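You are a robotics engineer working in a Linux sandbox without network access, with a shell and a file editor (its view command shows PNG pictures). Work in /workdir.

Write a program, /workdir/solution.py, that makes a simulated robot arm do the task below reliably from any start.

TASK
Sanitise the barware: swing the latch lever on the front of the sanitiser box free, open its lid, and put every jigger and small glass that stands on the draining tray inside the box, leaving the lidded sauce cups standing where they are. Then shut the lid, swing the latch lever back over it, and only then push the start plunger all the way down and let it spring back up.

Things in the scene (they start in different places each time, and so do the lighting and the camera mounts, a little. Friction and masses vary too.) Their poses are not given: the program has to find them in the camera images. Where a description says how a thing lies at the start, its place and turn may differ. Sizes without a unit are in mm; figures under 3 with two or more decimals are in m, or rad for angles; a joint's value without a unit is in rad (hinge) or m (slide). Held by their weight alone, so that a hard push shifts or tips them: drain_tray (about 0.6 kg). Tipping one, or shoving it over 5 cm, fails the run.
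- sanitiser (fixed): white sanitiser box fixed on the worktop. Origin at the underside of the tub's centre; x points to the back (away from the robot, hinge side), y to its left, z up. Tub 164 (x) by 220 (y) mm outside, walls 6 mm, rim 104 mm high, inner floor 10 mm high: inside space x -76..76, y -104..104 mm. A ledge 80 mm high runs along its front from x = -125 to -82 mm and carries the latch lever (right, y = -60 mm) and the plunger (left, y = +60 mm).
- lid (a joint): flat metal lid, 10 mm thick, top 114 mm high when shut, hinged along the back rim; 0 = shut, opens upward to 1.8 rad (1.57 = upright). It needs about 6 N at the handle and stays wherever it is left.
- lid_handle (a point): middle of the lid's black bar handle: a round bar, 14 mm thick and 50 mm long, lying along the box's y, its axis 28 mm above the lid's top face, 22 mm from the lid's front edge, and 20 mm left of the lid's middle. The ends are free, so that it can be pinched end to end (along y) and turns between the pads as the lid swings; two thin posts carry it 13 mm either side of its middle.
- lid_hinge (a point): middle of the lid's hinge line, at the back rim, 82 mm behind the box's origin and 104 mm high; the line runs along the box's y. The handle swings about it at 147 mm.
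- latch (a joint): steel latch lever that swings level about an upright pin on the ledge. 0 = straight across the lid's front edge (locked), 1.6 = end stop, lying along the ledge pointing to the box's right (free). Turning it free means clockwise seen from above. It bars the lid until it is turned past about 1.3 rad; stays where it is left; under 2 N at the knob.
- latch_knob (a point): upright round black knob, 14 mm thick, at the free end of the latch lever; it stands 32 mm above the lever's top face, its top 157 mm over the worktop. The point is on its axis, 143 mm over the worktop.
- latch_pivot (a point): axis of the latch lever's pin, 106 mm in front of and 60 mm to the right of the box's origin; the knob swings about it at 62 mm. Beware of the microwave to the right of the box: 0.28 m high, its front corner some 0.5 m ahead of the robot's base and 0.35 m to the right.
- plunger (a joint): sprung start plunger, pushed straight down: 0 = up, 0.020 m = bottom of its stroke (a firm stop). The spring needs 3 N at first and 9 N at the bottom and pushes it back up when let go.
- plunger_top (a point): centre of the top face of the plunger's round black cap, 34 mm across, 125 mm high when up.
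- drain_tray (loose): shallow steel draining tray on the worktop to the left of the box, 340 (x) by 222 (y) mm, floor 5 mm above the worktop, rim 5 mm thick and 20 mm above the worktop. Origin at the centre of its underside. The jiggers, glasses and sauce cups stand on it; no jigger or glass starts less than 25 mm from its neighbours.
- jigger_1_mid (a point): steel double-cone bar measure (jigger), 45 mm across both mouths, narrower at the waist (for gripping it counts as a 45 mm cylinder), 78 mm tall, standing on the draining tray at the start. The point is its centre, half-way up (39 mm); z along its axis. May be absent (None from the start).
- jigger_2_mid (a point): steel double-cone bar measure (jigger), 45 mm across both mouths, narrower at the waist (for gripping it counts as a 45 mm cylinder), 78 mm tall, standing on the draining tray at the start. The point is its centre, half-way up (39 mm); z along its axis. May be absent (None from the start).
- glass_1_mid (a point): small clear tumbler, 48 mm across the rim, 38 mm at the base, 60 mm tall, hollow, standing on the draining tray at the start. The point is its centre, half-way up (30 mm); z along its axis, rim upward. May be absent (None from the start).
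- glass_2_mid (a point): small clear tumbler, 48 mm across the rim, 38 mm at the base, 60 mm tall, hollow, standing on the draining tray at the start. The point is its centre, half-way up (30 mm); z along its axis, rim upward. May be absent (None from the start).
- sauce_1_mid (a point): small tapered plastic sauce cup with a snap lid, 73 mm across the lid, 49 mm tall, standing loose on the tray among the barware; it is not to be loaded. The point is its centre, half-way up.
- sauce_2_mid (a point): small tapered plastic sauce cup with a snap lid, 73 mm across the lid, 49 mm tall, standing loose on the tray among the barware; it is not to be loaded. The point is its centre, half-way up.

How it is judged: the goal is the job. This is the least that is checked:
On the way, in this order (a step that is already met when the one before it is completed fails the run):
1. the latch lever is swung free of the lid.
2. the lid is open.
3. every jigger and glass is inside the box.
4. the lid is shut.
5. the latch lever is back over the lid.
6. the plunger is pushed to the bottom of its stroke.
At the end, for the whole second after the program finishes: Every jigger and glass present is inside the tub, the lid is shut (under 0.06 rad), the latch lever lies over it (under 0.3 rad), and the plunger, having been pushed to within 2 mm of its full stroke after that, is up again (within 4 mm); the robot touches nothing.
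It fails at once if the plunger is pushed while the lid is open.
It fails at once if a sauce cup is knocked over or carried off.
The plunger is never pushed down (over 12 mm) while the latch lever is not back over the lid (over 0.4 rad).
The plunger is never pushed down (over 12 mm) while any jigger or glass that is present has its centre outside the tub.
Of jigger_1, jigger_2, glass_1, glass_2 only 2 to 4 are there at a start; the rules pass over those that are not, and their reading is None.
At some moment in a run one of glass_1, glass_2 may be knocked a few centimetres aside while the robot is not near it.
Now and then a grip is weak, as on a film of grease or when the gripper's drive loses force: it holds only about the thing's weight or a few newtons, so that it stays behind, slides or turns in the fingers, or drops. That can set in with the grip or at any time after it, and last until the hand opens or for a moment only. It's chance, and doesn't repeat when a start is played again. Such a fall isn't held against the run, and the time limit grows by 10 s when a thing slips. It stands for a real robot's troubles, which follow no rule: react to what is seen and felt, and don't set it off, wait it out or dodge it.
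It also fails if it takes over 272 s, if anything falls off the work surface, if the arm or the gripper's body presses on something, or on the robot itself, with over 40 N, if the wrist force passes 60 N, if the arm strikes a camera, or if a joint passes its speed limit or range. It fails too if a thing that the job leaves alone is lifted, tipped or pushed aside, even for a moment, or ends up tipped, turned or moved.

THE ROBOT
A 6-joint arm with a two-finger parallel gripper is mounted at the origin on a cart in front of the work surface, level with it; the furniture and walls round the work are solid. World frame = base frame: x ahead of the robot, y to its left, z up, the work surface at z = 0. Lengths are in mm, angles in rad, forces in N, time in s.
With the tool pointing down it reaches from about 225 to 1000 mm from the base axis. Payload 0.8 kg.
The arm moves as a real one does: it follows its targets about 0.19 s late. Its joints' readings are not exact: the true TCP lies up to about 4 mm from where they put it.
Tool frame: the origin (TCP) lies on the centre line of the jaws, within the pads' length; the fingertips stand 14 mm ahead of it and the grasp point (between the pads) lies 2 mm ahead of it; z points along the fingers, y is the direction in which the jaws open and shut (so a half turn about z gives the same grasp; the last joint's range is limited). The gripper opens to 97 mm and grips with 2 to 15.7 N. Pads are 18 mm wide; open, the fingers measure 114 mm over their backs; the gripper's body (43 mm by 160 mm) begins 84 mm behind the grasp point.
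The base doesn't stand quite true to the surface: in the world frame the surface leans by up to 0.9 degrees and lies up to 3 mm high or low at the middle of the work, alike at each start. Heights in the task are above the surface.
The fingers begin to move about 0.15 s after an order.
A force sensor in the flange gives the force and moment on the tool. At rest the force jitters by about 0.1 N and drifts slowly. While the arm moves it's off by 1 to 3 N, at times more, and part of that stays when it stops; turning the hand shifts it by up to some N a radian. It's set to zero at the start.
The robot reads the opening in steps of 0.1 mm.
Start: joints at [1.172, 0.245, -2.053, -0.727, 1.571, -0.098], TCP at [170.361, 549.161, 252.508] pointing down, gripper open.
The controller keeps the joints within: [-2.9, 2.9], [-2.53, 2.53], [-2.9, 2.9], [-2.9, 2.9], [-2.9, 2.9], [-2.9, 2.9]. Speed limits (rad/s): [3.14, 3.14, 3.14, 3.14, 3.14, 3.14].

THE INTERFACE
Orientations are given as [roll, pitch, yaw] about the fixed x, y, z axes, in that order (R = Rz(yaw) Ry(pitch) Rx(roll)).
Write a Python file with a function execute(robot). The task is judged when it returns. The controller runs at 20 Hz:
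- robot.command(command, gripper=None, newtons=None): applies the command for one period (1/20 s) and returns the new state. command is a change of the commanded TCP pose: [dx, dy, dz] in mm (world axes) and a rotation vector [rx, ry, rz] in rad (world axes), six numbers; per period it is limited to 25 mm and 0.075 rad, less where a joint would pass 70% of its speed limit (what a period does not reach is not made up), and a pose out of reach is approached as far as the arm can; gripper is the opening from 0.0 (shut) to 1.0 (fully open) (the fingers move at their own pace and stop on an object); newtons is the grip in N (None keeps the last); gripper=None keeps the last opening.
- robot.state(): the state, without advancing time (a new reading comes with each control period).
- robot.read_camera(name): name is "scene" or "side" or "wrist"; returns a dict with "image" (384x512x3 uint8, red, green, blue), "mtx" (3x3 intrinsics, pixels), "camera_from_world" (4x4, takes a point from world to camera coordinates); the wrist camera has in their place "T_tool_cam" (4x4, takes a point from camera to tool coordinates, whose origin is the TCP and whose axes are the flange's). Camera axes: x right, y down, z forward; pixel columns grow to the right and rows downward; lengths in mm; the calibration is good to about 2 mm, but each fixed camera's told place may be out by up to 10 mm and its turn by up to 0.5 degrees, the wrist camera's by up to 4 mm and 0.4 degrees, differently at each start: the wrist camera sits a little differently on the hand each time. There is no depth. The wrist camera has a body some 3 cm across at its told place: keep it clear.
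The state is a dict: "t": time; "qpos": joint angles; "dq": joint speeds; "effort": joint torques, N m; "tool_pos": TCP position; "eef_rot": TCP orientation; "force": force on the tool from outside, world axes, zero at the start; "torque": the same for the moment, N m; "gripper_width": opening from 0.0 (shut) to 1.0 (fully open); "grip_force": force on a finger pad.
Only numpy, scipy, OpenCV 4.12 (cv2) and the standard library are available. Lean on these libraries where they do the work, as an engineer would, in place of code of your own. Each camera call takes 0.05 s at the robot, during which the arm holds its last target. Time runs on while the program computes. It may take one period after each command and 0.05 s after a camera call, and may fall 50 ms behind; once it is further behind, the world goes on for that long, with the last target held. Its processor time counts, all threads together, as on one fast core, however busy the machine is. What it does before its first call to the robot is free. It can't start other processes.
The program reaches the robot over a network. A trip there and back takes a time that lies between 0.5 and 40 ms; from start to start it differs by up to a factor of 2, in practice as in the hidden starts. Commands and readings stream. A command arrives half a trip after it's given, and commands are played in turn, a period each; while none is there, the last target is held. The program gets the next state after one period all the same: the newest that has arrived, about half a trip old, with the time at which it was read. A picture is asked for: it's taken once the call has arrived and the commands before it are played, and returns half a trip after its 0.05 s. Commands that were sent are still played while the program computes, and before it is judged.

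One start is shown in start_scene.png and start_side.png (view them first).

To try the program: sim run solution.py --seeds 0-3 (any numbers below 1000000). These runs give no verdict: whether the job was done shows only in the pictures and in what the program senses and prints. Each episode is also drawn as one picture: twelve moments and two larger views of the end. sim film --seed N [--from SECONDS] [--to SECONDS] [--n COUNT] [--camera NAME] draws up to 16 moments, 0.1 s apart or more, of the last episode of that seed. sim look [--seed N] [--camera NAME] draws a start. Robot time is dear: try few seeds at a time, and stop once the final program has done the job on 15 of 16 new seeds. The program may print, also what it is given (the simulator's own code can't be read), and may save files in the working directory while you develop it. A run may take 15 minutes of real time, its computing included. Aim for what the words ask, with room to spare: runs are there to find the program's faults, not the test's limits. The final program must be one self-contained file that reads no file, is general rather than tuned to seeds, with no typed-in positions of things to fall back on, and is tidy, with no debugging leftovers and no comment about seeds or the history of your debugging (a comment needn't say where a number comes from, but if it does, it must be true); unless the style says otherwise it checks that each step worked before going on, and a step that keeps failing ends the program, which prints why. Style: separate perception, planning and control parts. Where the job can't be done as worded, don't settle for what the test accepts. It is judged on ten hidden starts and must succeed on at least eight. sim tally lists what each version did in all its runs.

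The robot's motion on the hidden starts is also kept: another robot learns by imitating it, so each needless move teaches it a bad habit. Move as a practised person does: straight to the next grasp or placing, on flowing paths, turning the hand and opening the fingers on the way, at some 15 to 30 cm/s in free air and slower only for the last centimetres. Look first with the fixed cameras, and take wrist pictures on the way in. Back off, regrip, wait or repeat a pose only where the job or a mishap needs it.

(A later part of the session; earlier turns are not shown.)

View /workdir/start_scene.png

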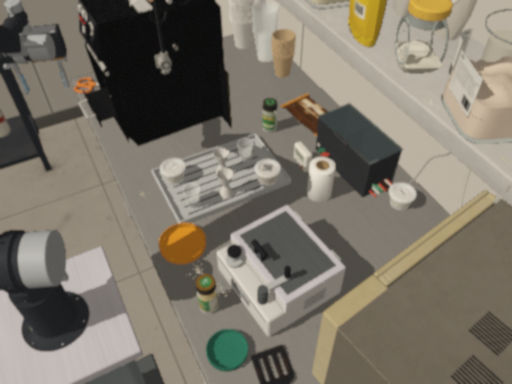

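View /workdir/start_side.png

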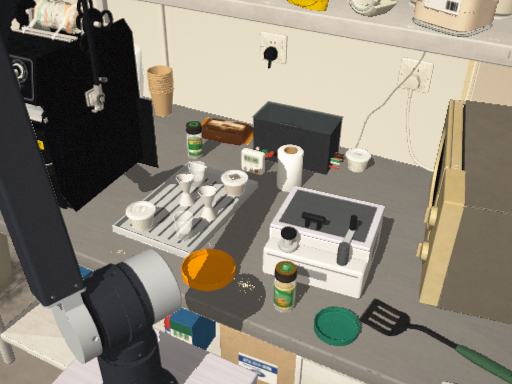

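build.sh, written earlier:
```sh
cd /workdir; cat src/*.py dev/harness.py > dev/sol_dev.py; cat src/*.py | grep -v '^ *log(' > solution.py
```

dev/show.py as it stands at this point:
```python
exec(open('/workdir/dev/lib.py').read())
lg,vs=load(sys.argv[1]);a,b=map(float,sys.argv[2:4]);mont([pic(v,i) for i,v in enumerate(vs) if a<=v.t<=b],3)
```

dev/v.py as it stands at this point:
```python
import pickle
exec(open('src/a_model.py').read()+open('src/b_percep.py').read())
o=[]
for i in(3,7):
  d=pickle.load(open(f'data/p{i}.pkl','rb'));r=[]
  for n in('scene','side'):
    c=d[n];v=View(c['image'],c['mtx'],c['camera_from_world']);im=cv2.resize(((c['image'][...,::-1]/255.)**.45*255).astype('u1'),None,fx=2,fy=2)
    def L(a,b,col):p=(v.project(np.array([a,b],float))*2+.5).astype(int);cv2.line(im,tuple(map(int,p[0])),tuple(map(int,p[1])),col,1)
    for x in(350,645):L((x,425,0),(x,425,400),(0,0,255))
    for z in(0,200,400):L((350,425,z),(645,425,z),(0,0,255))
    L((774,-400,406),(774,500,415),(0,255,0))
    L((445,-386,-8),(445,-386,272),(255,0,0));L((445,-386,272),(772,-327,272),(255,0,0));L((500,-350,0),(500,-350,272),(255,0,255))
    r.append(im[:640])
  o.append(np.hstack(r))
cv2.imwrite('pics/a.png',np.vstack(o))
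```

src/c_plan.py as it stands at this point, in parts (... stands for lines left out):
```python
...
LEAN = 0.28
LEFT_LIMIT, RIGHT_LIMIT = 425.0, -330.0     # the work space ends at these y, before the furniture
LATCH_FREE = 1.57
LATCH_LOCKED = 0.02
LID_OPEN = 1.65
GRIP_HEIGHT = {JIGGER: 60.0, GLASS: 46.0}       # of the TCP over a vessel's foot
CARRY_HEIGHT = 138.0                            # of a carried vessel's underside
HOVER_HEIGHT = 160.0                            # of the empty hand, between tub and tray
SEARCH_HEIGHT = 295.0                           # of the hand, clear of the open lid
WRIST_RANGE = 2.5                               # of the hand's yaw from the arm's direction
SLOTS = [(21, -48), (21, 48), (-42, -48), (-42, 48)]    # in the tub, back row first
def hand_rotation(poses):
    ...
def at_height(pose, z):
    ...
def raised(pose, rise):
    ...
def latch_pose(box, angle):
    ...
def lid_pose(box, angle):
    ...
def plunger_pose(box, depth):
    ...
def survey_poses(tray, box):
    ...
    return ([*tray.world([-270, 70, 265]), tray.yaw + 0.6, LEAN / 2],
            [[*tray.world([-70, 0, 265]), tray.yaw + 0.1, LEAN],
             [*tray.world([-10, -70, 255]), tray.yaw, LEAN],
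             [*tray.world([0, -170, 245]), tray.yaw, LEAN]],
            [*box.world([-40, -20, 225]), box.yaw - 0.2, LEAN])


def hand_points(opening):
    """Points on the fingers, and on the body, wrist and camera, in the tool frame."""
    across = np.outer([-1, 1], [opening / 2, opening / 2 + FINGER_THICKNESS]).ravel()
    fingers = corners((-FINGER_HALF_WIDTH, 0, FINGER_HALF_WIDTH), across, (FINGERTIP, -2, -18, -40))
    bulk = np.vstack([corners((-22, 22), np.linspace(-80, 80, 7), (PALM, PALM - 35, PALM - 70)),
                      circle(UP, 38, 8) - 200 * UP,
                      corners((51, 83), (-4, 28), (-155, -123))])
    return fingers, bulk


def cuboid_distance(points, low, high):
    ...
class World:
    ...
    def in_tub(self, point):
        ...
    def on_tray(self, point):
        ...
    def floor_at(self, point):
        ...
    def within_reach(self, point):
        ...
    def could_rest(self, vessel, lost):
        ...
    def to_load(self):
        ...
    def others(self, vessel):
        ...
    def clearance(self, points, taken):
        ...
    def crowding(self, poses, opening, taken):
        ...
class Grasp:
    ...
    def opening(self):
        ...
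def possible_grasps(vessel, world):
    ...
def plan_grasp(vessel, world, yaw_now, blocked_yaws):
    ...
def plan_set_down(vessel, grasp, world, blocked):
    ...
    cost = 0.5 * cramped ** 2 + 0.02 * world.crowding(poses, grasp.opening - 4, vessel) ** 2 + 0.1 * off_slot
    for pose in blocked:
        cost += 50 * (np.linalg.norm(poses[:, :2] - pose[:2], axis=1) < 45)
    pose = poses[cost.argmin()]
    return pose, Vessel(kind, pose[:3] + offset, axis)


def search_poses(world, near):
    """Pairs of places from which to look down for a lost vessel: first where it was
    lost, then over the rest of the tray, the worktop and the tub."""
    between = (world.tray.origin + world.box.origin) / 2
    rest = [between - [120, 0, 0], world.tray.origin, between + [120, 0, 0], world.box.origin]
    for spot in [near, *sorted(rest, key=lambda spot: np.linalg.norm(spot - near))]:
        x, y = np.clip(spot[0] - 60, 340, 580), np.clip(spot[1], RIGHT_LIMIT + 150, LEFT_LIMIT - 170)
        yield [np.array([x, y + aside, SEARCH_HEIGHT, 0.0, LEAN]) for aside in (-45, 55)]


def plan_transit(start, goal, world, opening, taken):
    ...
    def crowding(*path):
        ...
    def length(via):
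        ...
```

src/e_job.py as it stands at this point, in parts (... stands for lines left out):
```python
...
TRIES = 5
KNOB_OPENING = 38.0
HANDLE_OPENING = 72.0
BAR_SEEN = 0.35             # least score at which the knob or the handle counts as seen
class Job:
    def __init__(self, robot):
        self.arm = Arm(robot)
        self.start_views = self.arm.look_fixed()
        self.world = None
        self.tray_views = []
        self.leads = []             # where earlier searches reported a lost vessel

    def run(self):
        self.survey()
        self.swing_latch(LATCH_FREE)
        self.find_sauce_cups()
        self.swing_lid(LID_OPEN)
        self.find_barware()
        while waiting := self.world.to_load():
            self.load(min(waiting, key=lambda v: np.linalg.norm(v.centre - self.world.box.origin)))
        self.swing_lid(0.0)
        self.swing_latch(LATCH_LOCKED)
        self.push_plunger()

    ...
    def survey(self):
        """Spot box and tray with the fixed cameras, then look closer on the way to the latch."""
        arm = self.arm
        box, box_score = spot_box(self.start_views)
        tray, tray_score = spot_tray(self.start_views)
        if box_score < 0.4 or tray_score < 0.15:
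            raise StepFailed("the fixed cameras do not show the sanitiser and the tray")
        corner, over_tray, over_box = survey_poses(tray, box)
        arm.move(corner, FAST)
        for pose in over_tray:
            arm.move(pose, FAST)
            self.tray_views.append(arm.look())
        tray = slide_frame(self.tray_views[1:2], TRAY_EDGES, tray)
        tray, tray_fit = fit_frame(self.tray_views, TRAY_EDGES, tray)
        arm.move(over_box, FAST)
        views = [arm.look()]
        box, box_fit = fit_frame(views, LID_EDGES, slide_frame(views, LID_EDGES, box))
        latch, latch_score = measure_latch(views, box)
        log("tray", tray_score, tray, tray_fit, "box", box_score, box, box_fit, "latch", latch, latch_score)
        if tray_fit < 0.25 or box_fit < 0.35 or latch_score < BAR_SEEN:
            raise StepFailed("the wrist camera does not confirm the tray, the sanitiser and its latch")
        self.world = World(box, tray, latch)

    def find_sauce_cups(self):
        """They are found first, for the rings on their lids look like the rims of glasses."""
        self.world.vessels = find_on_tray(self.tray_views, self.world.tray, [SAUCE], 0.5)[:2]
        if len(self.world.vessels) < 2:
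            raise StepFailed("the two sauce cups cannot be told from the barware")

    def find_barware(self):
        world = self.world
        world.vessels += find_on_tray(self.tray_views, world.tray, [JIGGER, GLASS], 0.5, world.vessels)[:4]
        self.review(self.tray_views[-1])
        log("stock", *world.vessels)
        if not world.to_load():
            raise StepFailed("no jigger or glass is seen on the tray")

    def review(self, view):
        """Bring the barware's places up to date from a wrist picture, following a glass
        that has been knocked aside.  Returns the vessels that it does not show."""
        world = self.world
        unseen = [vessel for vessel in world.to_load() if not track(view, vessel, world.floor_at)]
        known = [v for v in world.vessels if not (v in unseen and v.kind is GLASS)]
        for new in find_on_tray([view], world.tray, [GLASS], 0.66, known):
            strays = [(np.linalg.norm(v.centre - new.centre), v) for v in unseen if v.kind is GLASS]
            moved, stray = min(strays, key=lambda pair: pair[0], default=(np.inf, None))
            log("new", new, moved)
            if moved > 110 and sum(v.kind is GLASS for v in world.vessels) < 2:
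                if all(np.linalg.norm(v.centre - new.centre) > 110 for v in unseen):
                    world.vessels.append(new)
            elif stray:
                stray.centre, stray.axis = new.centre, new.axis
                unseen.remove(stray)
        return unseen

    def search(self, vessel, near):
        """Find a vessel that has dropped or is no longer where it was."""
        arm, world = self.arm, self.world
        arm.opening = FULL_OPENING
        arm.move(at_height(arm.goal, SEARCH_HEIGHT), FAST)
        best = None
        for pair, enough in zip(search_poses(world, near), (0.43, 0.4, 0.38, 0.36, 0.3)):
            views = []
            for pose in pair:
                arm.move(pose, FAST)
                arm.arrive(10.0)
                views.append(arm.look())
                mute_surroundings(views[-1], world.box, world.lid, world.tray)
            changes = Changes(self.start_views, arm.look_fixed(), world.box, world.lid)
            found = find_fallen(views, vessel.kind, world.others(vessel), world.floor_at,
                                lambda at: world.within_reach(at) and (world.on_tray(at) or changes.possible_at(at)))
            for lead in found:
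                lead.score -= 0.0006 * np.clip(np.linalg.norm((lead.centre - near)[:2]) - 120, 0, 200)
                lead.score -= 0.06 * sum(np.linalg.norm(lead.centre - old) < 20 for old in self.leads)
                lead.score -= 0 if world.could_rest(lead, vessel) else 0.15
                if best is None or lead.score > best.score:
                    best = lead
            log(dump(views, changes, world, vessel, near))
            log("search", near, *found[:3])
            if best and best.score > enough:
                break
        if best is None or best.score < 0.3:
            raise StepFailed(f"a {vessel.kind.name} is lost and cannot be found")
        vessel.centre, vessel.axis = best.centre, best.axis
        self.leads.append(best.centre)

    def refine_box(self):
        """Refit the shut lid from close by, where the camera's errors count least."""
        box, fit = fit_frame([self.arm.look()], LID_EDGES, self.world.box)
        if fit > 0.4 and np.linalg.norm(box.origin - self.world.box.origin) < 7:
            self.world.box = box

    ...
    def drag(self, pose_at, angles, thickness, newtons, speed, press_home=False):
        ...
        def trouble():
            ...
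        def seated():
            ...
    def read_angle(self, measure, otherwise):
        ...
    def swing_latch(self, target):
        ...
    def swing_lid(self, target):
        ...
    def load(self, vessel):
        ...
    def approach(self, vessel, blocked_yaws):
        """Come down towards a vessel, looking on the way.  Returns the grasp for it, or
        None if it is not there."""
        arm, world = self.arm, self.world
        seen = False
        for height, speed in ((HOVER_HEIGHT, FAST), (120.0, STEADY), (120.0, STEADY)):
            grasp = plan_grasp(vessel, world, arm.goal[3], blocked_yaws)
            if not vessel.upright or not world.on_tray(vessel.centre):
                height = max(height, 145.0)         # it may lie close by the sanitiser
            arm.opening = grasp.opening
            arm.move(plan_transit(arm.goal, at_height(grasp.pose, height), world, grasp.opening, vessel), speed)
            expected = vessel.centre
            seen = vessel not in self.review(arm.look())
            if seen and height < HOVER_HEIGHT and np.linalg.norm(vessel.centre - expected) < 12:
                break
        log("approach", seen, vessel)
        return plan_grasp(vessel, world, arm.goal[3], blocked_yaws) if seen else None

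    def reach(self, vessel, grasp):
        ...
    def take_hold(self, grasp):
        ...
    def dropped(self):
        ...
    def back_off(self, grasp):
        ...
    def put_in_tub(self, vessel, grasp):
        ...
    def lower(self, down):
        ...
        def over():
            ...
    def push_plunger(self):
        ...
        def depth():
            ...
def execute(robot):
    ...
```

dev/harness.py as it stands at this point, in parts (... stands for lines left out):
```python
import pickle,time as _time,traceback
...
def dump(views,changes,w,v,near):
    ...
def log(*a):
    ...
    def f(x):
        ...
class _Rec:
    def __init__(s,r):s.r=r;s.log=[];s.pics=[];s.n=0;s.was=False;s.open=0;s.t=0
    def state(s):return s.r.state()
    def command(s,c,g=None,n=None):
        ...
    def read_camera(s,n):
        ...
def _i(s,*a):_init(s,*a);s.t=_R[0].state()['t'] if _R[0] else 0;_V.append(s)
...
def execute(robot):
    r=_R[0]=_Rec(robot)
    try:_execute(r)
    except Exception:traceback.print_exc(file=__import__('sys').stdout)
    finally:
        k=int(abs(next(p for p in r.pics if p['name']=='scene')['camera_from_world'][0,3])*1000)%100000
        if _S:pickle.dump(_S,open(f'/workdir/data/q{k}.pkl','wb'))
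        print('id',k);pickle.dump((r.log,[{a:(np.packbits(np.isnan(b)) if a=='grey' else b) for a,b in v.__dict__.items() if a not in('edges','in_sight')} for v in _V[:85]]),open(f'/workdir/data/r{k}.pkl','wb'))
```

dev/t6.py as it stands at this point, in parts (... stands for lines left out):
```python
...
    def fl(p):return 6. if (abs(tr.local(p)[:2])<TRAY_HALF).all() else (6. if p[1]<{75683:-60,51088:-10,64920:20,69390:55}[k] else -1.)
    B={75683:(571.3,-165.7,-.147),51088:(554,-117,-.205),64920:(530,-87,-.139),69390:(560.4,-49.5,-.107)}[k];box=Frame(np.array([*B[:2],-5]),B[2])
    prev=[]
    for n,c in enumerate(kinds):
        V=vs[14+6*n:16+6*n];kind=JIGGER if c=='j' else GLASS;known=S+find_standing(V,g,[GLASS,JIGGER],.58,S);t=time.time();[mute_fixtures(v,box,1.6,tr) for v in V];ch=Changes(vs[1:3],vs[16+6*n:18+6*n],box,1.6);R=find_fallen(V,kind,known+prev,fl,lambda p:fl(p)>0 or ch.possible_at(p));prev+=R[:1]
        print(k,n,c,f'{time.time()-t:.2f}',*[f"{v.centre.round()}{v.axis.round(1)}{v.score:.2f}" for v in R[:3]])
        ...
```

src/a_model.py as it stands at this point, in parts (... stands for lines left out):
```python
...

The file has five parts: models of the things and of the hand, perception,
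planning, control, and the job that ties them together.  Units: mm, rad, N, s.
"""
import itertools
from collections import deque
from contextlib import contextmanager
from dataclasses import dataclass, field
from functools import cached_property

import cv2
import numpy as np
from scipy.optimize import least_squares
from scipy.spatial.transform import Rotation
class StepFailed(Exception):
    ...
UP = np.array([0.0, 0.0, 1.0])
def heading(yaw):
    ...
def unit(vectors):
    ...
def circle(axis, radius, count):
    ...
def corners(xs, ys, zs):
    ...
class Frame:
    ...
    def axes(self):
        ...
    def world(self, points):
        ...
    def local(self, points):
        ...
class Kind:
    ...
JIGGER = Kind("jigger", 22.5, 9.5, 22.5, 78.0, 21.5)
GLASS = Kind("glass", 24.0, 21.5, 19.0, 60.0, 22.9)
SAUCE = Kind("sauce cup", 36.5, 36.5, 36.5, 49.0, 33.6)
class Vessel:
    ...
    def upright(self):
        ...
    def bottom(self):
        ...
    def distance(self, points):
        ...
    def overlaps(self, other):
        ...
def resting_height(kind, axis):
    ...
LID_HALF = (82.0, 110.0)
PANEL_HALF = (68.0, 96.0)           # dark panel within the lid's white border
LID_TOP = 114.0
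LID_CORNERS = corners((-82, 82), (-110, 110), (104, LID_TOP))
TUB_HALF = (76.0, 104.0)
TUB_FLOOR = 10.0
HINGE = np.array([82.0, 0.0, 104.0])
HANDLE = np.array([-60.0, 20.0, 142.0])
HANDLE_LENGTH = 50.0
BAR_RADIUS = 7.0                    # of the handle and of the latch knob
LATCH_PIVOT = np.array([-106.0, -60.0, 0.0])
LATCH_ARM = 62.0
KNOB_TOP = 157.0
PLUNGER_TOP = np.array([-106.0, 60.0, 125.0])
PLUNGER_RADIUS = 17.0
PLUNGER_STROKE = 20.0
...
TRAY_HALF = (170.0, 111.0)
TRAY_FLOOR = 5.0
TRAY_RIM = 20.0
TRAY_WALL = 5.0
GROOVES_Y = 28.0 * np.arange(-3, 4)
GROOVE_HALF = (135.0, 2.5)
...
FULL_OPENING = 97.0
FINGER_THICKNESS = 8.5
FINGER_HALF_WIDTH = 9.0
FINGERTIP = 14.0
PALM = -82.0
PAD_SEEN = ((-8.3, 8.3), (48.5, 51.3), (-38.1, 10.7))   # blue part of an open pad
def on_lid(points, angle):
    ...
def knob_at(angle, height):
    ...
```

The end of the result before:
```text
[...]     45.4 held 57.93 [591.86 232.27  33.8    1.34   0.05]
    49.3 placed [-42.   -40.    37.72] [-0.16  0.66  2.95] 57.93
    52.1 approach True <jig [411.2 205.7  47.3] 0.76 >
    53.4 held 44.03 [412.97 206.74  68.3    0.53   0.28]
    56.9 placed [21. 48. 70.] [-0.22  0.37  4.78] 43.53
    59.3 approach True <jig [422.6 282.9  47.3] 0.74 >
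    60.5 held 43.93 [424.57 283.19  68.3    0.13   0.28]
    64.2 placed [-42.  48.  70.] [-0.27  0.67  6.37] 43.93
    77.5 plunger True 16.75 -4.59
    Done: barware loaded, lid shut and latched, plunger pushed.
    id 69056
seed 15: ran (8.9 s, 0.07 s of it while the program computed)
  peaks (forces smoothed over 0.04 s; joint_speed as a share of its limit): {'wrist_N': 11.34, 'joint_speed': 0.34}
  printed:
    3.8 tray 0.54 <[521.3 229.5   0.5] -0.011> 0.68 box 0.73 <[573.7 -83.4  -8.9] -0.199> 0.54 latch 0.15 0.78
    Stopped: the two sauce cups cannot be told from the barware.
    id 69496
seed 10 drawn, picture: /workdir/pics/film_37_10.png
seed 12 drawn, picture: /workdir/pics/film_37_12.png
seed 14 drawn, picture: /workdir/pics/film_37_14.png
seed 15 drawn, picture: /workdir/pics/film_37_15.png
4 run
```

```bash
cd /workdir; python3 dev/show.py 69496 0 9; cat > dev/t9.py <<'E'
exec(open('/workdir/dev/lib.py').read())
lg,vs=load(69496);V=vs[3:6]
for W in([V[0]],[V[1]],[V[2]],V):
  tr,fit=fit_frame(W,TRAY_EDGES,Frame(np.array([521,230,0.]),0.));print(tr,fit)
  print([(v.centre.round(),round(v.score,2)) for v in find_on_tray(W,tr,[SAUCE],.3)[:3]])
for v in vs[6:8]:print(fit_frame([v],LID_EDGES,Frame(np.array([573.7,-83.4,-6]),-.199)))
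E
python3 dev/t9.py
```

View /workdir/pics/a.png

```text
Frame(origin=array([524.11, 230.2 ,   0.91]), yaw=-0.009206362727637071) 0.5572916666666666
[(array([535., 159.,  30.]), 0.62), (array([518., 265.,  30.]), 0.48), (array([416., 271.,  30.]), 0.39)]
Frame(origin=array([522.07, 228.51,  -0.04]), yaw=-0.011176244746002512) 0.8880208333333334
[(array([535., 160.,  29.]), 0.6), (array([517., 264.,  29.]), 0.5), (array([654., 293.,  29.]), 0.41)]
Frame(origin=array([521.04, 230.19,   0.5 ]), yaw=-0.010441429667177305) 0.6223958333333334
[(array([518., 265.,  30.]), 0.61), (array([533., 160.,  30.]), 0.55), (array([414., 268.,  30.]), 0.54)]
Frame(origin=array([521.27, 229.53,   0.54]), yaw=-0.01105056958072773) 0.6753472222222222
[(array([533., 161.,  30.]), 0.58), (array([518., 265.,  30.]), 0.5), (array([414., 271.,  30.]), 0.39)]
(Frame(origin=array([572.82, -85.9 ,  -7.8 ]), yaw=-0.19883701020309666), 0.6486486486486487)
(Frame(origin=array([574.72, -81.45,  -6.33]), yaw=-0.19464491341462645), 0.47297297297297297)
```

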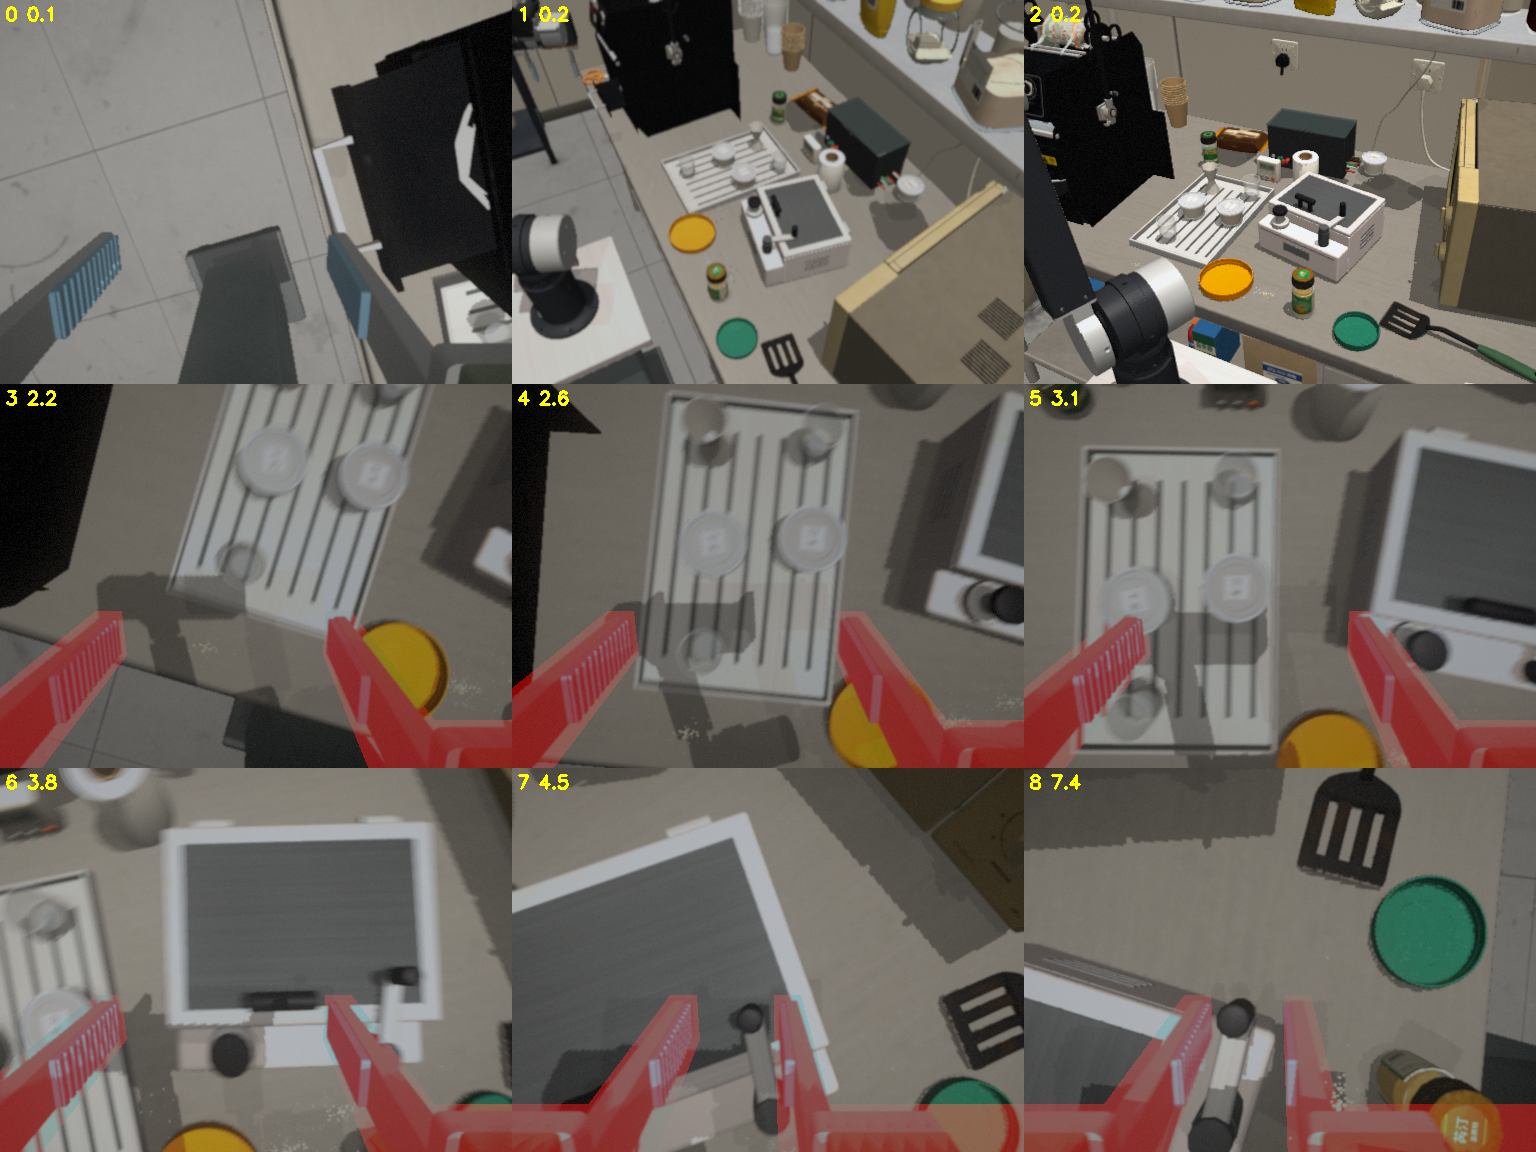

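```bash
cd /workdir; python3 - <<'E'
s=open('src/b_percep.py').read()
s=s.replace('''    lines = [(box, corners((-x, x), (-y, y), (TUB_FLOOR, 104))) for x, y in (TUB_HALF, LID_HALF)]
''','''    lines = [(box, corners((-x, x), (-y, y), (low, 104))) for (x, y), low in ((TUB_HALF, TUB_FLOOR), (LID_HALF, 0))]
    lines += [(box, corners((-45, 45), [110], [z])) for z in range(30, 80, 8)]      # the vent's slots
''')
open('src/b_percep.py','w').write(s)
s=open('src/c_plan.py').read()
s=s.replace('''def hand_points''','''def overview_pose(tray):
    """Where one picture shows the whole tray between the open fingers."""
    return np.r_[tray.world([-60, -10, SEARCH_HEIGHT]), tray.yaw, LEAN]


def hand_points''')
open('src/c_plan.py','w').write(s)
s=open('src/e_job.py').read()
i=s.index("        for pose in over_tray");j=s.index("    def review")
s=s[:i]+'''        for pose in over_tray:
            arm.move(pose, 210)
            self.tray_views.append(arm.look())
        tray = slide_frame(self.tray_views[1:2], TRAY_EDGES, tray)
        tray, tray_fit = fit_frame(self.tray_views, TRAY_EDGES, tray)
        arm.move(over_box, 230)
        for _ in range(2):
            views = [arm.look()]
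            fitted, box_fit = fit_frame(views, LID_EDGES, slide_frame(views, LID_EDGES, box))
            latch, latch_score = measure_latch(views, fitted)
            log("tray", tray_score, tray, tray_fit, "box", box_score, fitted, box_fit, "latch", latch, latch_score)
            if tray_fit > 0.25 and box_fit > 0.4 and latch_score > BAR_SEEN:
                self.world = World(fitted, tray, latch)
                return
            arm.arrive()                # a still picture is sharper
        raise StepFailed("the wrist camera does not confirm the tray, the sanitiser and its latch")

    def take_stock(self, views):
        """List what stands on the tray; False if the pictures leave any doubt.  The sauce
        cups come first, for the rings on their lids look like the rims of glasses."""
        tray = self.world.tray
        cups = find_on_tray(views, tray, [SAUCE], 0.48)[:2]
        candidates = find_on_tray(views, tray, [JIGGER, GLASS], 0.42, cups)
        barware = [vessel for vessel in candidates if vessel.score > 0.58][:4]
        self.world.vessels = cups + barware
        log("stock", *cups, *candidates)
        return sum(cup.score > 0.68 for cup in cups) == 2 and 2 <= len(barware) == len(candidates[:4])

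    def look_over_tray(self):
        """Take stock from a still picture, when those taken in passing were too blurred."""
        arm, world = self.arm, self.world
        arm.opening = FULL_OPENING
        arm.move(overview_pose(world.tray), FAST)
        arm.arrive(6.0)
        self.take_stock([arm.look()])
        if sum(vessel.kind is SAUCE for vessel in world.vessels) < 2 or not world.to_load():
            raise StepFailed("the things on the tray cannot be made out")

'''+s[j:]
s=s.replace('''        self.find_sauce_cups()
''','').replace('''        self.find_barware()
''','''        if self.take_stock(self.tray_views):
            self.review(self.tray_views[-1])
        else:
            self.look_over_tray()
''')
s=s.replace("arm.arrive(10.0)","arm.arrive(6.0)")
s=s.replace('''                break
        log("approach"''','''                break
            if height < HOVER_HEIGHT and not seen:
                arm.arrive(6.0)
        log("approach"''')
i=s.index("    def search");j=s.index("    def refine_box")
s=s[:i]+'''    def search(self, vessel, near):
        """Find a vessel that has dropped or is no longer where it was."""
        arm, world = self.arm, self.world
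        arm.opening = FULL_OPENING
        arm.move(at_height(arm.goal, SEARCH_HEIGHT), FAST)
        leads, kinds = [], [vessel.kind]
        for pair, enough in zip(search_poses(world, near), (0.41, 0.39, 0.37, 0.35, 0.3)):
            views = []
            for pose in pair:
                arm.move(pose, FAST)
                arm.arrive(6.0)
                views.append(arm.look())
            changes = Changes(self.start_views, arm.look_fixed(), world.box, world.lid)
            log(dump(views, changes, world, vessel, near))
            leads += find_lost(vessel, kinds, near, views, changes, world, self.tried_leads)
            best = max(leads, key=lambda lead: lead.score, default=None)
            log("search", near, *sorted(leads, key=lambda v: -v.score)[:3])
            if best and best.score > enough:
                vessel.kind, vessel.centre, vessel.axis = best.kind, best.centre, best.axis
                self.tried_leads.append(best.centre)
                return
            kinds = [JIGGER, GLASS]     # after a fall, one may have been taken for the other
        raise StepFailed(f"a {vessel.kind.name} is lost and cannot be found")

'''+s[j:]
s=s.replace("self.leads = []             #","self.tried_leads = []       #")
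open('src/e_job.py','w').write(s)
s=open('src/b_percep.py').read()
i=s.index("def find_fallen");j=s.index("def track(")
s=s[:i]+'''def find_lost(lost, kinds, near, views, changes, world, tried):
    """Leads on a lost vessel.  A lead's score is that of its outline, less something for
    being far from `near`, of another kind, unsupported, or at a place already `tried`."""
    def possible(lead):
        return world.within_reach(lead.centre) and (world.on_tray(lead.centre) or changes.possible_at(lead.centre))

    for view in views:
        mute_surroundings(view, world.box, world.lid, world.tray)
    leads = []
    for view, kind in itertools.product(views, kinds):
        candidates = filter(possible, sweep_for_vessel(view, kind, world.floor_at))
        for rough in distinct(candidates, world.others(lost))[:10]:
            tip = 0.0 if abs(rough.axis[2]) == 1 else 0.1
            lead = fit_vessel(views, rough, [2.5, 2.5, 3, tip, tip, 1.5 * tip], world.floor_at)
            lead.score -= (0.0006 * np.clip(np.linalg.norm((lead.centre - near)[:2]) - 140, 0, 200)
                           + 0.08 * (kind is not lost.kind) + 0.15 * (not world.could_rest(lead, lost))
                           + 0.06 * sum(np.linalg.norm(lead.centre - place) < 20 for place in tried))
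            leads.append(lead)
    return distinct(filter(possible, leads), world.others(lost))


'''+s[j:]
open('src/b_percep.py','w').write(s)
E
cat > dev/replay.py <<'E'
exec(open('/workdir/dev/lib.py').read())
K={k.name:k for k in(JIGGER,GLASS,SAUCE)};o=[]
for k in sys.argv[1:]:
    lg,vs=load(k)
    for n,b,t,lid,oth,v,near in pickle.load(open(f'data/q{k}.pkl','rb'))[:4]:
        if n+4>len(vs):break
        v=Vessel(K[v[0]],*v[1:]);w=World(Frame(*b),Frame(*t),1.5,lid,[Vessel(K[a],c,d) for a,c,d in oth]+[v]);V=vs[n:n+2]
        R=find_lost(v,[v.kind],near,V,Changes(vs[1:3],vs[n+2:n+4],w.box,lid),w,[])
        print(k,n,v.kind.name,*[f"{v.centre.round()}{v.axis.round(1)}{v.score:.2f}" for v in R[:3]])
        im=pic(V[1],k)
        for x,col in zip(R,[(0,255,0),(255,0,0)]):
            b,r,cc,f=outlines(V[1],x.kind,x.centre[None],x.axis[None])
            for p in zip(cc[f]-128,r[f]-128):cv2.circle(im,tuple(map(int,p)),1,col,-1)
        o.append(im)
mont(o)
E
python3 dev/replay.py 75683 64920 69056
```

View /workdir/pics/a.png

```text
75683 13 jigger [605. 192.  29.][0.8 0.6 0. ]0.43 [560. 256.  34.][1.  0.  0.1]0.28 [453. 200.  48.][-0.5 -0.4  0.8]0.27
75683 17 jigger [603. 196.  28.][0.8 0.6 0. ]0.45 [605. 220.  49.][-0.4 -0.4  0.8]0.35 [657. -29.  18.][-1.   0.3  0. ]0.31
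75683 25 glass [577.  12.  20.][-1.   0.2 -0.1]0.54 [574. -27.  37.][-0.6  0.1  0.8]0.36 [ 517. -199.   33.][-0.1 -0.9  0.4]0.33
64920 13 jigger [614.  58.  20.][-0.1  1.   0.1]0.51 [562. 206.  44.][0. 0. 1.]0.30 [499.  56.  49.][ 0.5 -0.3  0.8]0.29
64920 21 glass [568. 314.  43.][-0.2 -0.5  0.9]0.45 [546. 233.  34.][-0. -0. -1.]0.40 [595. 283.  30.][-1.   0.  -0.2]0.34
64920 32 jigger [411. 226.  38.][ 0.9  0.1 -0.3]0.32 [548. 252.  42.][0. 0. 1.]0.31 [472. 302.  30.][-0.   1.   0.1]0.28
64920 36 jigger [551. 246.  43.][0. 0. 1.]0.31 [426. 231.  31.][ 1. -0.  0.]0.29 [484. -19.  47.][0.4 0.3 0.9]0.28
69056 13 glass [650. 164.  34.][-0. -0. -1.]0.54 [600. 191.  29.][ 0.  -1.  -0.1]0.36 [664.  42.  23.][ 0.9  0.4 -0.1]0.35
69056 21 glass [594. 236.  31.][ 0.9 -0.3  0.2]0.43 [467. 213.  38.][1.  0.1 0. ]0.37 [541. 169.  33.][ 0.  1. -0.]0.37
69056 25 glass [557. -96.  31.][-0. -0. -1.]0.43 [588. 228.  31.][-1.   0.1 -0.2]0.36 [527.  17.  20.][ 1.  -0.  -0.1]0.36
69056 32 glass [594. 236.  32.][ 0.9 -0.3  0.2]0.45 [543. -10.  25.][-0.   1.   0.1]0.40 [502. -24.  27.][-0.1  1.  -0.2]0.37
```

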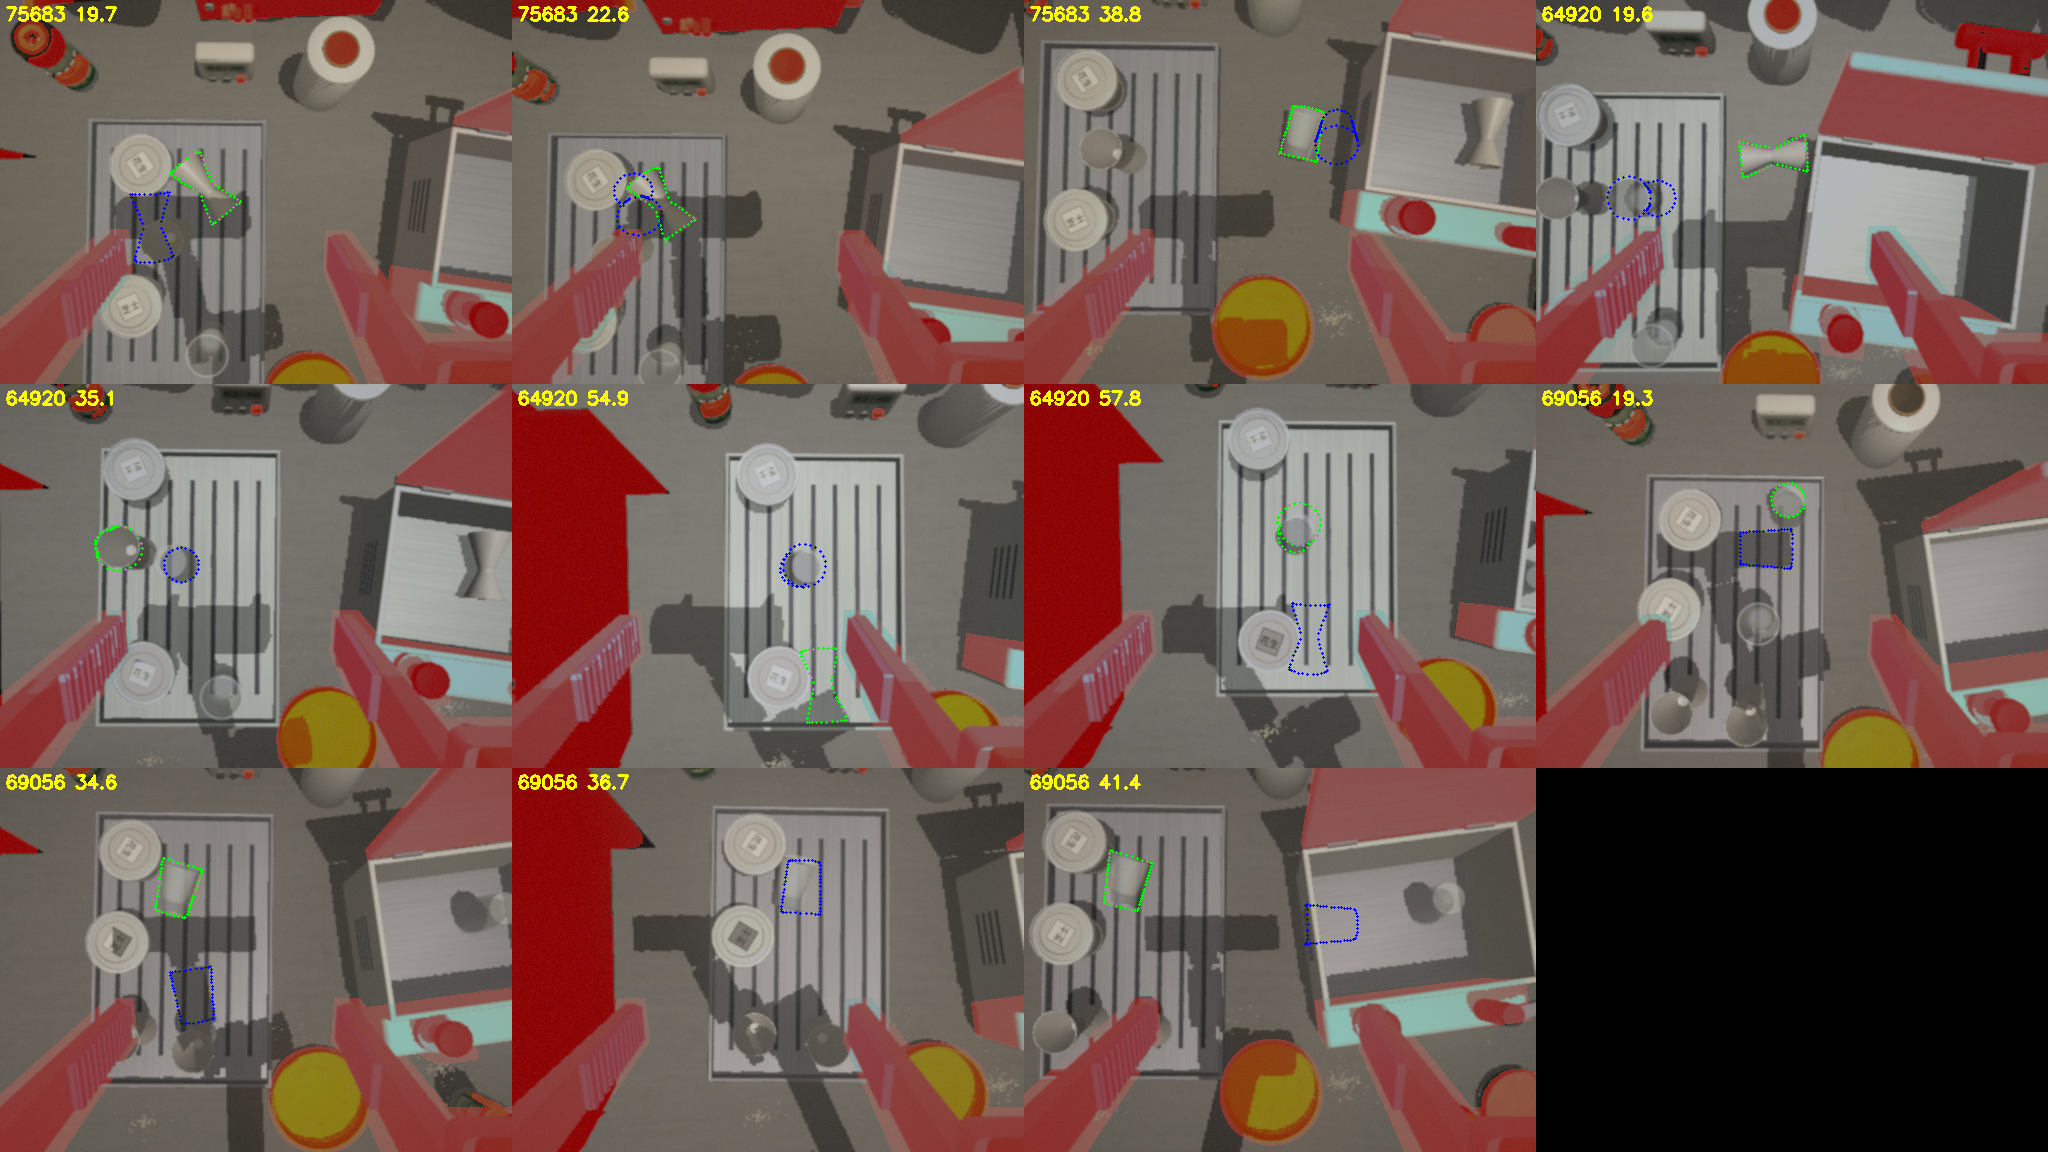

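```bash
cd /workdir; python3 - <<'E'
s=open('src/b_percep.py').read()
s=s.replace('''world.lid, world.tray)
    leads = []''','''world.lid, world.tray)
    leads = []''').replace('''    for view in views:
        mute_surroundings(''','''    for view in views:
        for other in world.others(lost):
            if other.upright and track(view, replace(other), world.floor_at):
                view.hide(other.centre + other.kind.height / 2 * UP + circle(UP, other.kind.rim_radius + 2, 16))
        mute_surroundings(''')
s=s.replace('''            leads.append(lead)
''','''            if kind is GLASS:
                lead.score -= np.clip(np.mean([darkness(view, lead.centre) for view in views]) - 0.12, 0, 0.12)
            leads.append(lead)
''').replace('''unsupported, or at a place already `tried`."""''','''unsupported, at a place already `tried`, or,
    for a glass, as dark as a shadow."""''')
s=s.replace('''def find_lost(''','''def darkness(view, point):
    """How much darker a picture is at a point than round about it."""
    inner, outer = view.sample(point + np.array([circle(UP, radius, 24) for radius in (9, 42)]))
    difference = (outer - inner)[np.isfinite(outer - inner)]
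    return np.median(difference) if len(difference) else 0.0


def find_lost(''')
open('src/b_percep.py','w').write(s)
s=open('src/a_model.py').read().replace("dataclass, field","dataclass, field, replace");open('src/a_model.py','w').write(s)
E
python3 dev/replay.py 75683 64920 69056; sh dev/build.sh; sim run dev/sol_dev.py --seeds 15-22 | grep -vE 'drag True|held|drawn'
```

```text
75683 13 jigger [606. 195.  35.][0.8 0.5 0.2]0.41 [658. -24.  27.][-0.9  0.2 -0.3]0.29 [640. 169.  37.][-0.9  0.3 -0.1]0.28
75683 17 jigger [605. 197.  31.][0.8 0.5 0.1]0.43 [657. -29.  18.][-1.   0.3  0. ]0.31 [651. 136.  27.][1.  0.1 0. ]0.28
75683 25 glass [577.  12.  20.][-1.   0.2 -0.1]0.54 [574. -27.  37.][-0.6  0.1  0.8]0.35 [ 517. -199.   33.][-0.1 -0.9  0.4]0.33
64920 13 jigger [614.  58.  20.][-0.1  1.   0.1]0.51 [562. 206.  44.][0. 0. 1.]0.30 [499.  56.  49.][ 0.5 -0.3  0.8]0.29
64920 21 glass [568. 314.  43.][-0.2 -0.5  0.9]0.45 [468. 199.  26.][-1.   0.1  0.1]0.32 [469. 153.  34.][ 0.9  0.1 -0.4]0.32
64920 32 jigger [548. 252.  42.][0. 0. 1.]0.31 [412. 220.  32.][ 1.   0.  -0.2]0.25 [543. 223.  32.][ 0.  1. -0.]0.25
64920 36 jigger [551. 246.  43.][0. 0. 1.]0.31 [503. 247.  31.][ 1.  -0.1 -0.1]0.25 [554.  31.  20.][-0.9  0.3 -0. ]0.22
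69056 13 glass [650. 164.  34.][-0. -0. -1.]0.54 [713.  57.  31.][0. 0. 1.]0.32 [596. 140.  33.][1.  0.  0.1]0.30
69056 21 glass [592. 238.  27.][-1.   0.2 -0. ]0.39 [467. 213.  38.][1.  0.1 0. ]0.37 [452. 266.  34.][-0. -0. -1.]0.35
69056 25 glass [557. -96.  31.][-0. -0. -1.]0.43 [527.  17.  20.][ 1.  -0.  -0.1]0.36 [707.  68.  26.][0. 0. 1.]0.36
69056 32 glass [592. 236.  27.][-1.   0.2 -0. ]0.39 [502. -24.  27.][-0.1  1.  -0.2]0.37 [ 520. -142.   28.][-0.   1.  -0.2]0.37
seed 15: ran (56.13 s, 0.62 s of it while the program computed)
  peaks (forces smoothed over 0.04 s; joint_speed as a share of its limit): {'wrist_N': 29.5, 'joint_speed': 0.34}
  printed:
    4.3 tray 0.54 <[521.3 229.9   0.8] -0.012> 0.69 box 0.73 <[573.1 -84.9  -7.8] -0.197> 0.66 latch 0.12 0.79
    7.9 measure_latch 1.47 0.73
    13.3 measure_lid 1.59 0.63
    13.6 stock <sau [533.  161.1  30.3] 0.65 > <sau [517.9 263.7  30.3] 0.53 > <jig [635.6 277.4  44.8] 0.80 > <gla [406.6 263.8  35.8] 0.68 > <gla [645.5 162.2  35.8] 0.60 >
    15.6 stock <sau [517.9 265.   30.3] 0.77 > <sau [531.7 163.6  30.3] 0.73 > <jig [633.1 278.6  44.8] 0.90 > <gla [405.4 265.1  35.8] 0.84 > <gla [645.5 162.2  35.8] 0.74 >
    17.0 approach True <gla [647.5 163.2  35.8] 0.77 >
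    21.3 placed [ 21. -48.  56.] [0.16 0.4  4.6 ] 45.96
    23.9 approach True <jig [633.1 279.6  44.8] 0.73 >
    25.7 DROPPED
    28.6 search [633.09 279.64 119.22] <jig [630.7 279.8  41.9] 0.55 > <jig [687.2  51.3  27. ] 0.32 [-0.17  0.95 -0.27]> <jig [640.2  67.5  24.7] 0.28 [-0.95  0.21 -0.24]>
    29.7 approach True <jig [629.7 279.8  41.9] 0.80 >
    34.0 placed [21. 48. 70.] [-0.46  0.3   2.23] 43.73
    36.5 approach True <gla [406.4 264.1  35.8] 0.85 >
    41.2 placed [-35. -48.  56.] [1.23 0.51 3.18] 45.66
    46.9 measure_lid 0.00 0.93
    51.4 measure_latch 0.09 0.92
    54.4 plunger True 15.66 -4.65
    Done: barware loaded, lid shut and latched, plunger pushed.
    id 69496
seed 16: ran (48.53 s, 0.17 s of it while the program computed)
  peaks (forces smoothed over 0.04 s; joint_speed as a share of its limit): {'wrist_N': 32.34, 'joint_speed': 0.33}
  printed:
    4.3 tray 0.49 <[521.1 230.2   2. ] -0.010> 0.73 box 0.81 <[553.3 -64.   -4.6] -0.067> 0.84 latch 0.18 0.75
    7.7 measure_latch 1.53 0.63
    13.1 measure_lid 1.52 0.56
    13.4 stock <sau [410.3 277.5  31.5] 0.89 > <sau [490.8 190.4  31.5] 0.75 > <jig [610.9 203.   46. ] 0.90 > <jig [621.7 282.9  46. ] 0.90 > <gla [540.2 267.5  37. ] 0.72 >
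    15.4 approach True <jig [610.9 203.   46. ] 0.83 >
    19.6 placed [ 14. -48.  70.] [-0.26  1.07  3.98] 43.83
    22.1 approach True <gla [540.2 266.5  37. ] 0.85 >
    26.4 placed [14. 48. 56.] [1.17 0.49 4.04] 46.06
    28.7 approach True <jig [620.7 281.9  46. ] 0.83 >
    33.3 placed [-42. -48.  70.] [-0.56  1.36  3.55] 44.14
    39.1 measure_lid -0.01 0.74
    43.6 measure_latch 0.06 0.99
    46.7 plunger True 17.35 -3.53
    Done: barware loaded, lid shut and latched, plunger pushed.
    id 61038
seed 17: ran (43.99 s, 0.12 s of it while the program computed)
  peaks (forces smoothed over 0.04 s; joint_speed as a share of its limit): {'wrist_N': 29.75, 'joint_speed': 0.34}
  printed:
    4.6 tray 0.27 <[521.5 230.7   2.9] -0.009> 0.72 box 0.77 <[ 566.  -156.1   -5.5] -0.064> 0.88 latch 0.07 1.00
    8.0 measure_latch 1.50 0.74
    13.4 measure_lid 1.59 0.72
    13.7 stock <sau [398.5 173.1  32.4] 0.84 > <sau [563.9 215.3  32.4] 0.82 > <jig [469.3 258.7  46.9] 0.91 > <gla [409.7 303.   37.9] 0.80 >
    16.1 approach True <jig [471.3 257.7  46.9] 0.87 >
    20.9 placed [ 21. -48.  70.] [1.25 0.31 4.57] 44.03
    23.7 new <gla [380.5 259.5  37.9] 0.93 > 52.68
    24.2 approach True <gla [378.5 260.5  37.9] 0.90 >
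    29.0 placed [21. 48. 56.] [-0.81  1.74  5.28] 46.16
    34.6 measure_lid -0.02 0.99
    39.2 measure_latch 0.12 0.99
    42.2 plunger True 17.21 -3.71
    Done: barware loaded, lid shut and latched, plunger pushed.
    id 66790
seed 18: ran (57.18 s, 0.06 s of it while the program computed)
  peaks (forces smoothed over 0.04 s; joint_speed as a share of its limit): {'wrist_N': 28.78, 'joint_speed': 0.33}
  printed:
    4.5 tray 0.27 <[523.  230.    1.4] -0.013> 0.69 box 0.80 <[ 520.6 -123.5   -6.3] -0.181> 0.81 latch 0.24 0.90
    8.1 measure_latch 1.48 0.99
    13.4 measure_lid 1.59 0.93
    13.7 stock <sau [404.9 179.   30.9] 0.89 > <sau [532.5 184.9  30.9] 0.84 > <jig [522.5 286.2  45.4] 0.90 > <jig [440.1 294.8  45.4] 0.88 > <gla [636.3 189.8  36.4] 0.86 > <gla [599.8 267.8  36.4] 0.84 >
    13.7 new <gla [534.6 254.8  36.4] 0.79 > inf
    15.1 new <gla [613.3 156.3  36.4] 0.87 > 40.33
    15.6 approach True <gla [612.3 156.3  36.4] 0.92 >
    20.3 placed [ 21. -48.  56.] [0.29 0.34 2.7 ] 46.06
    23.1 approach True <gla [598.8 268.8  36.4] 0.93 >
    27.6 placed [21. 48. 56.] [-1.53  1.31  3.48] 45.86
    30.1 approach True <jig [522.5 287.2  45.4] 0.67 >
    34.9 placed [-42. -48.  70.] [-0.04  1.08  2.78] 43.63
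    37.7 approach True <jig [440.1 295.8  45.4] 0.65 >
    42.1 placed [-42.  48.  70.] [-0.33  1.43  3.53] 43.73
    47.7 measure_lid -0.01 1.00
    52.3 measure_latch 0.09 1.00
    55.2 plunger True 17.08 2.88
    Done: barware loaded, lid shut and latched, plunger pushed.
    id 63688
seed 19: ran (49.98 s, 0.07 s of it while the program computed)
  peaks (forces smoothed over 0.04 s; joint_speed as a share of its limit): {'wrist_N': 31.53, 'joint_speed': 0.56}
  printed:
    4.3 tray 0.55 <[524.1 230.5   1.3] -0.012> 0.71 box 0.77 <[543.4 -71.3  -5.7] -0.194> 0.65 latch 0.06 0.91
    7.9 measure_latch 1.47 0.69
    13.4 measure_lid 1.59 0.81
    13.6 stock <sau [646.  282.7  30.8] 0.85 > <sau [523.5 288.   30.8] 0.77 > <gla [463.5 186.2  36.3] 0.79 > <jig [588.8 205.9  45.3] 0.75 > <jig [423.6 295.4  45.3] 0.53 >
    15.4 stock <sau [522.3 289.2  30.8] 0.95 > <sau [644.7 282.7  30.8] 0.94 > <jig [588.8 205.9  45.3] 0.86 > <gla [507.7 219.4  36.3] 0.83 > <jig [424.9 295.4  45.3] 0.69 > <gla [471.3 206.1  36.3] 0.48 > <gla [478.1 252.3  36.3] 0.44 >
    16.6 approach True <jig [588.8 206.9  45.3] 0.76 >
    21.0 placed [ 21. -48.  70.] [1.15 0.08 3.74] 43.83
    23.4 approach True <gla [507.7 218.4  36.3] 0.88 >
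    27.6 placed [21. 48. 56.] [-1.08  0.81  2.45] 45.56
    30.1 approach True <jig [424.9 295.4  45.3] 0.73 >
    34.8 placed [-42. -48.  70.] [-0.1   1.12  2.92] 43.73
    40.5 measure_lid 0.00 0.95
    45.0 measure_latch 0.09 0.93
    48.1 plunger True 16.62 -0.43
    Done: barware loaded, lid shut and latched, plunger pushed.
    id 54427
seed 20: ran (56.37 s, 0.05 s of it while the program computed)
  peaks (forces smoothed over 0.04 s; joint_speed as a share of its limit): {'wrist_N': 30.32, 'joint_speed': 0.34}
  printed:
    4.5 tray 0.51 <[520.9 230.7   2.6] -0.006> 0.77 box 0.74 <[ 552.8 -126.1   -4.9] 0.004> 0.84 latch 0.12 0.95
    7.8 measure_latch 1.53 0.51
    13.2 measure_lid 1.59 0.90
    13.4 stock <sau [400.  290.2  32.1] 0.93 > <sau [509.3 163.3  32.1] 0.85 > <gla [625.  291.3  37.6] 0.89 > <jig [422.  200.   46.6] 0.88 > <jig [615.6 167.6  46.6] 0.87 > <gla [528.7 271.9  37.6] 0.83 >
    15.3 approach True <jig [616.6 167.6  46.6] 0.82 >
    19.6 placed [ 21. -48.  70.] [1.39 0.38 4.54] 44.03
    22.2 approach True <jig [424.  199.   46.6] 0.86 >
    26.4 placed [21. 48. 70.] [1.49 0.61 5.58] 44.03
    28.8 approach True <gla [528.7 270.9  37.6] 0.81 >
    33.7 placed [-35. -48.  56.] [1.8  0.27 3.9 ] 45.96
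    36.6 approach True <gla [625.  291.3  37.6] 0.85 >
    41.2 placed [-35.  48.  56.] [0.92 0.9  4.2 ] 45.96
    46.9 measure_lid -0.03 0.97
    51.4 measure_latch 0.10 0.93
    54.5 plunger True 17.41 -0.45
    Done: barware loaded, lid shut and latched, plunger pushed.
    id 74884
seed 21: ran (49.43 s)
  peaks (forces smoothed over 0.04 s; joint_speed as a share of its limit): {'wrist_N': 26.93, 'joint_speed': 0.35}
  printed:
    4.5 tray 0.50 <[522.7 229.7   0.9] -0.007> 0.74 box 0.44 <[ 620.6 -126.    -5. ] -0.170> 0.91 latch 0.18 0.99
    7.9 measure_latch 1.50 0.73
    13.2 measure_lid 1.59 0.54
    13.5 stock <sau [406.8 278.   30.4] 0.90 > <sau [513.2 296.   30.4] 0.85 > <jig [588.7 187.9  44.9] 0.98 > <gla [634.2 266.3  35.9] 0.90 > <gla [467.6 212.6  35.9] 0.82 >
    15.5 approach True <jig [588.7 187.9  44.9] 0.82 >
    20.0 placed [ 21. -48.  70.] [1.08 0.18 2.89] 44.14
    22.7 approach True <gla [468.6 211.6  35.9] 0.92 >
    27.2 placed [21. 48. 56.] [0.99 0.39 3.66] 45.76
    29.6 approach True <gla [633.2 265.3  35.9] 0.88 >
    34.5 placed [-35. -48.  56.] [0.1  0.62 2.63] 45.66
    40.2 measure_lid 0.00 0.97
    44.6 measure_latch 0.03 0.92
    47.7 plunger True 16.87 -3.97
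    Done: barware loaded, lid shut and latched, plunger pushed.
    id 67924
seed 22: ran (57.59 s, 0.12 s of it while the program computed)
  peaks (forces smoothed over 0.04 s; joint_speed as a share of its limit): {'wrist_N': 28.02, 'joint_speed': 0.35}
  printed:
    4.8 tray 0.51 <[522.3 231.6   2. ] -0.002> 0.78 box 0.82 <[ 579.5 -165.    -4.8] 0.056> 0.86 latch 0.12 1.00
    8.2 measure_latch 1.50 0.89
    13.6 measure_lid 1.59 0.92
    13.8 stock <sau [431.1 290.5  31.5] 0.77 > <sau [517.2 167.8  31.5] 0.76 > <jig [610.9 177.7  46. ] 0.92 > <jig [549.8 249.   46. ] 0.91 > <gla [641.1 246.4  37. ] 0.77 > <gla [420.9 183.   37. ] 0.76 >
    15.8 approach True <jig [612.9 174.7  46. ] 0.79 >
    20.3 placed [ 21. -48.  70.] [1.03 0.26 3.26] 43.63
    23.1 approach True <gla [422.9 180.   37. ] 0.79 >
    27.6 placed [21. 48. 56.] [1.91 0.13 4.84] 46.06
    30.1 approach True <jig [550.8 247.   46. ] 0.80 >
    35.0 placed [-42. -48.  70.] [1.14 0.29 3.37] 44.03
    37.8 approach True <gla [641.1 244.4  37. ] 0.81 >
    42.4 placed [-35.  40.  56.] [0.14 0.89 3.84] 45.76
    48.1 measure_lid -0.01 1.00
    52.7 measure_latch 0.12 0.97
    55.7 plunger True 17.88 4.43
    Done: barware loaded, lid shut and latched, plunger pushed.
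    id 60216
8 run
```

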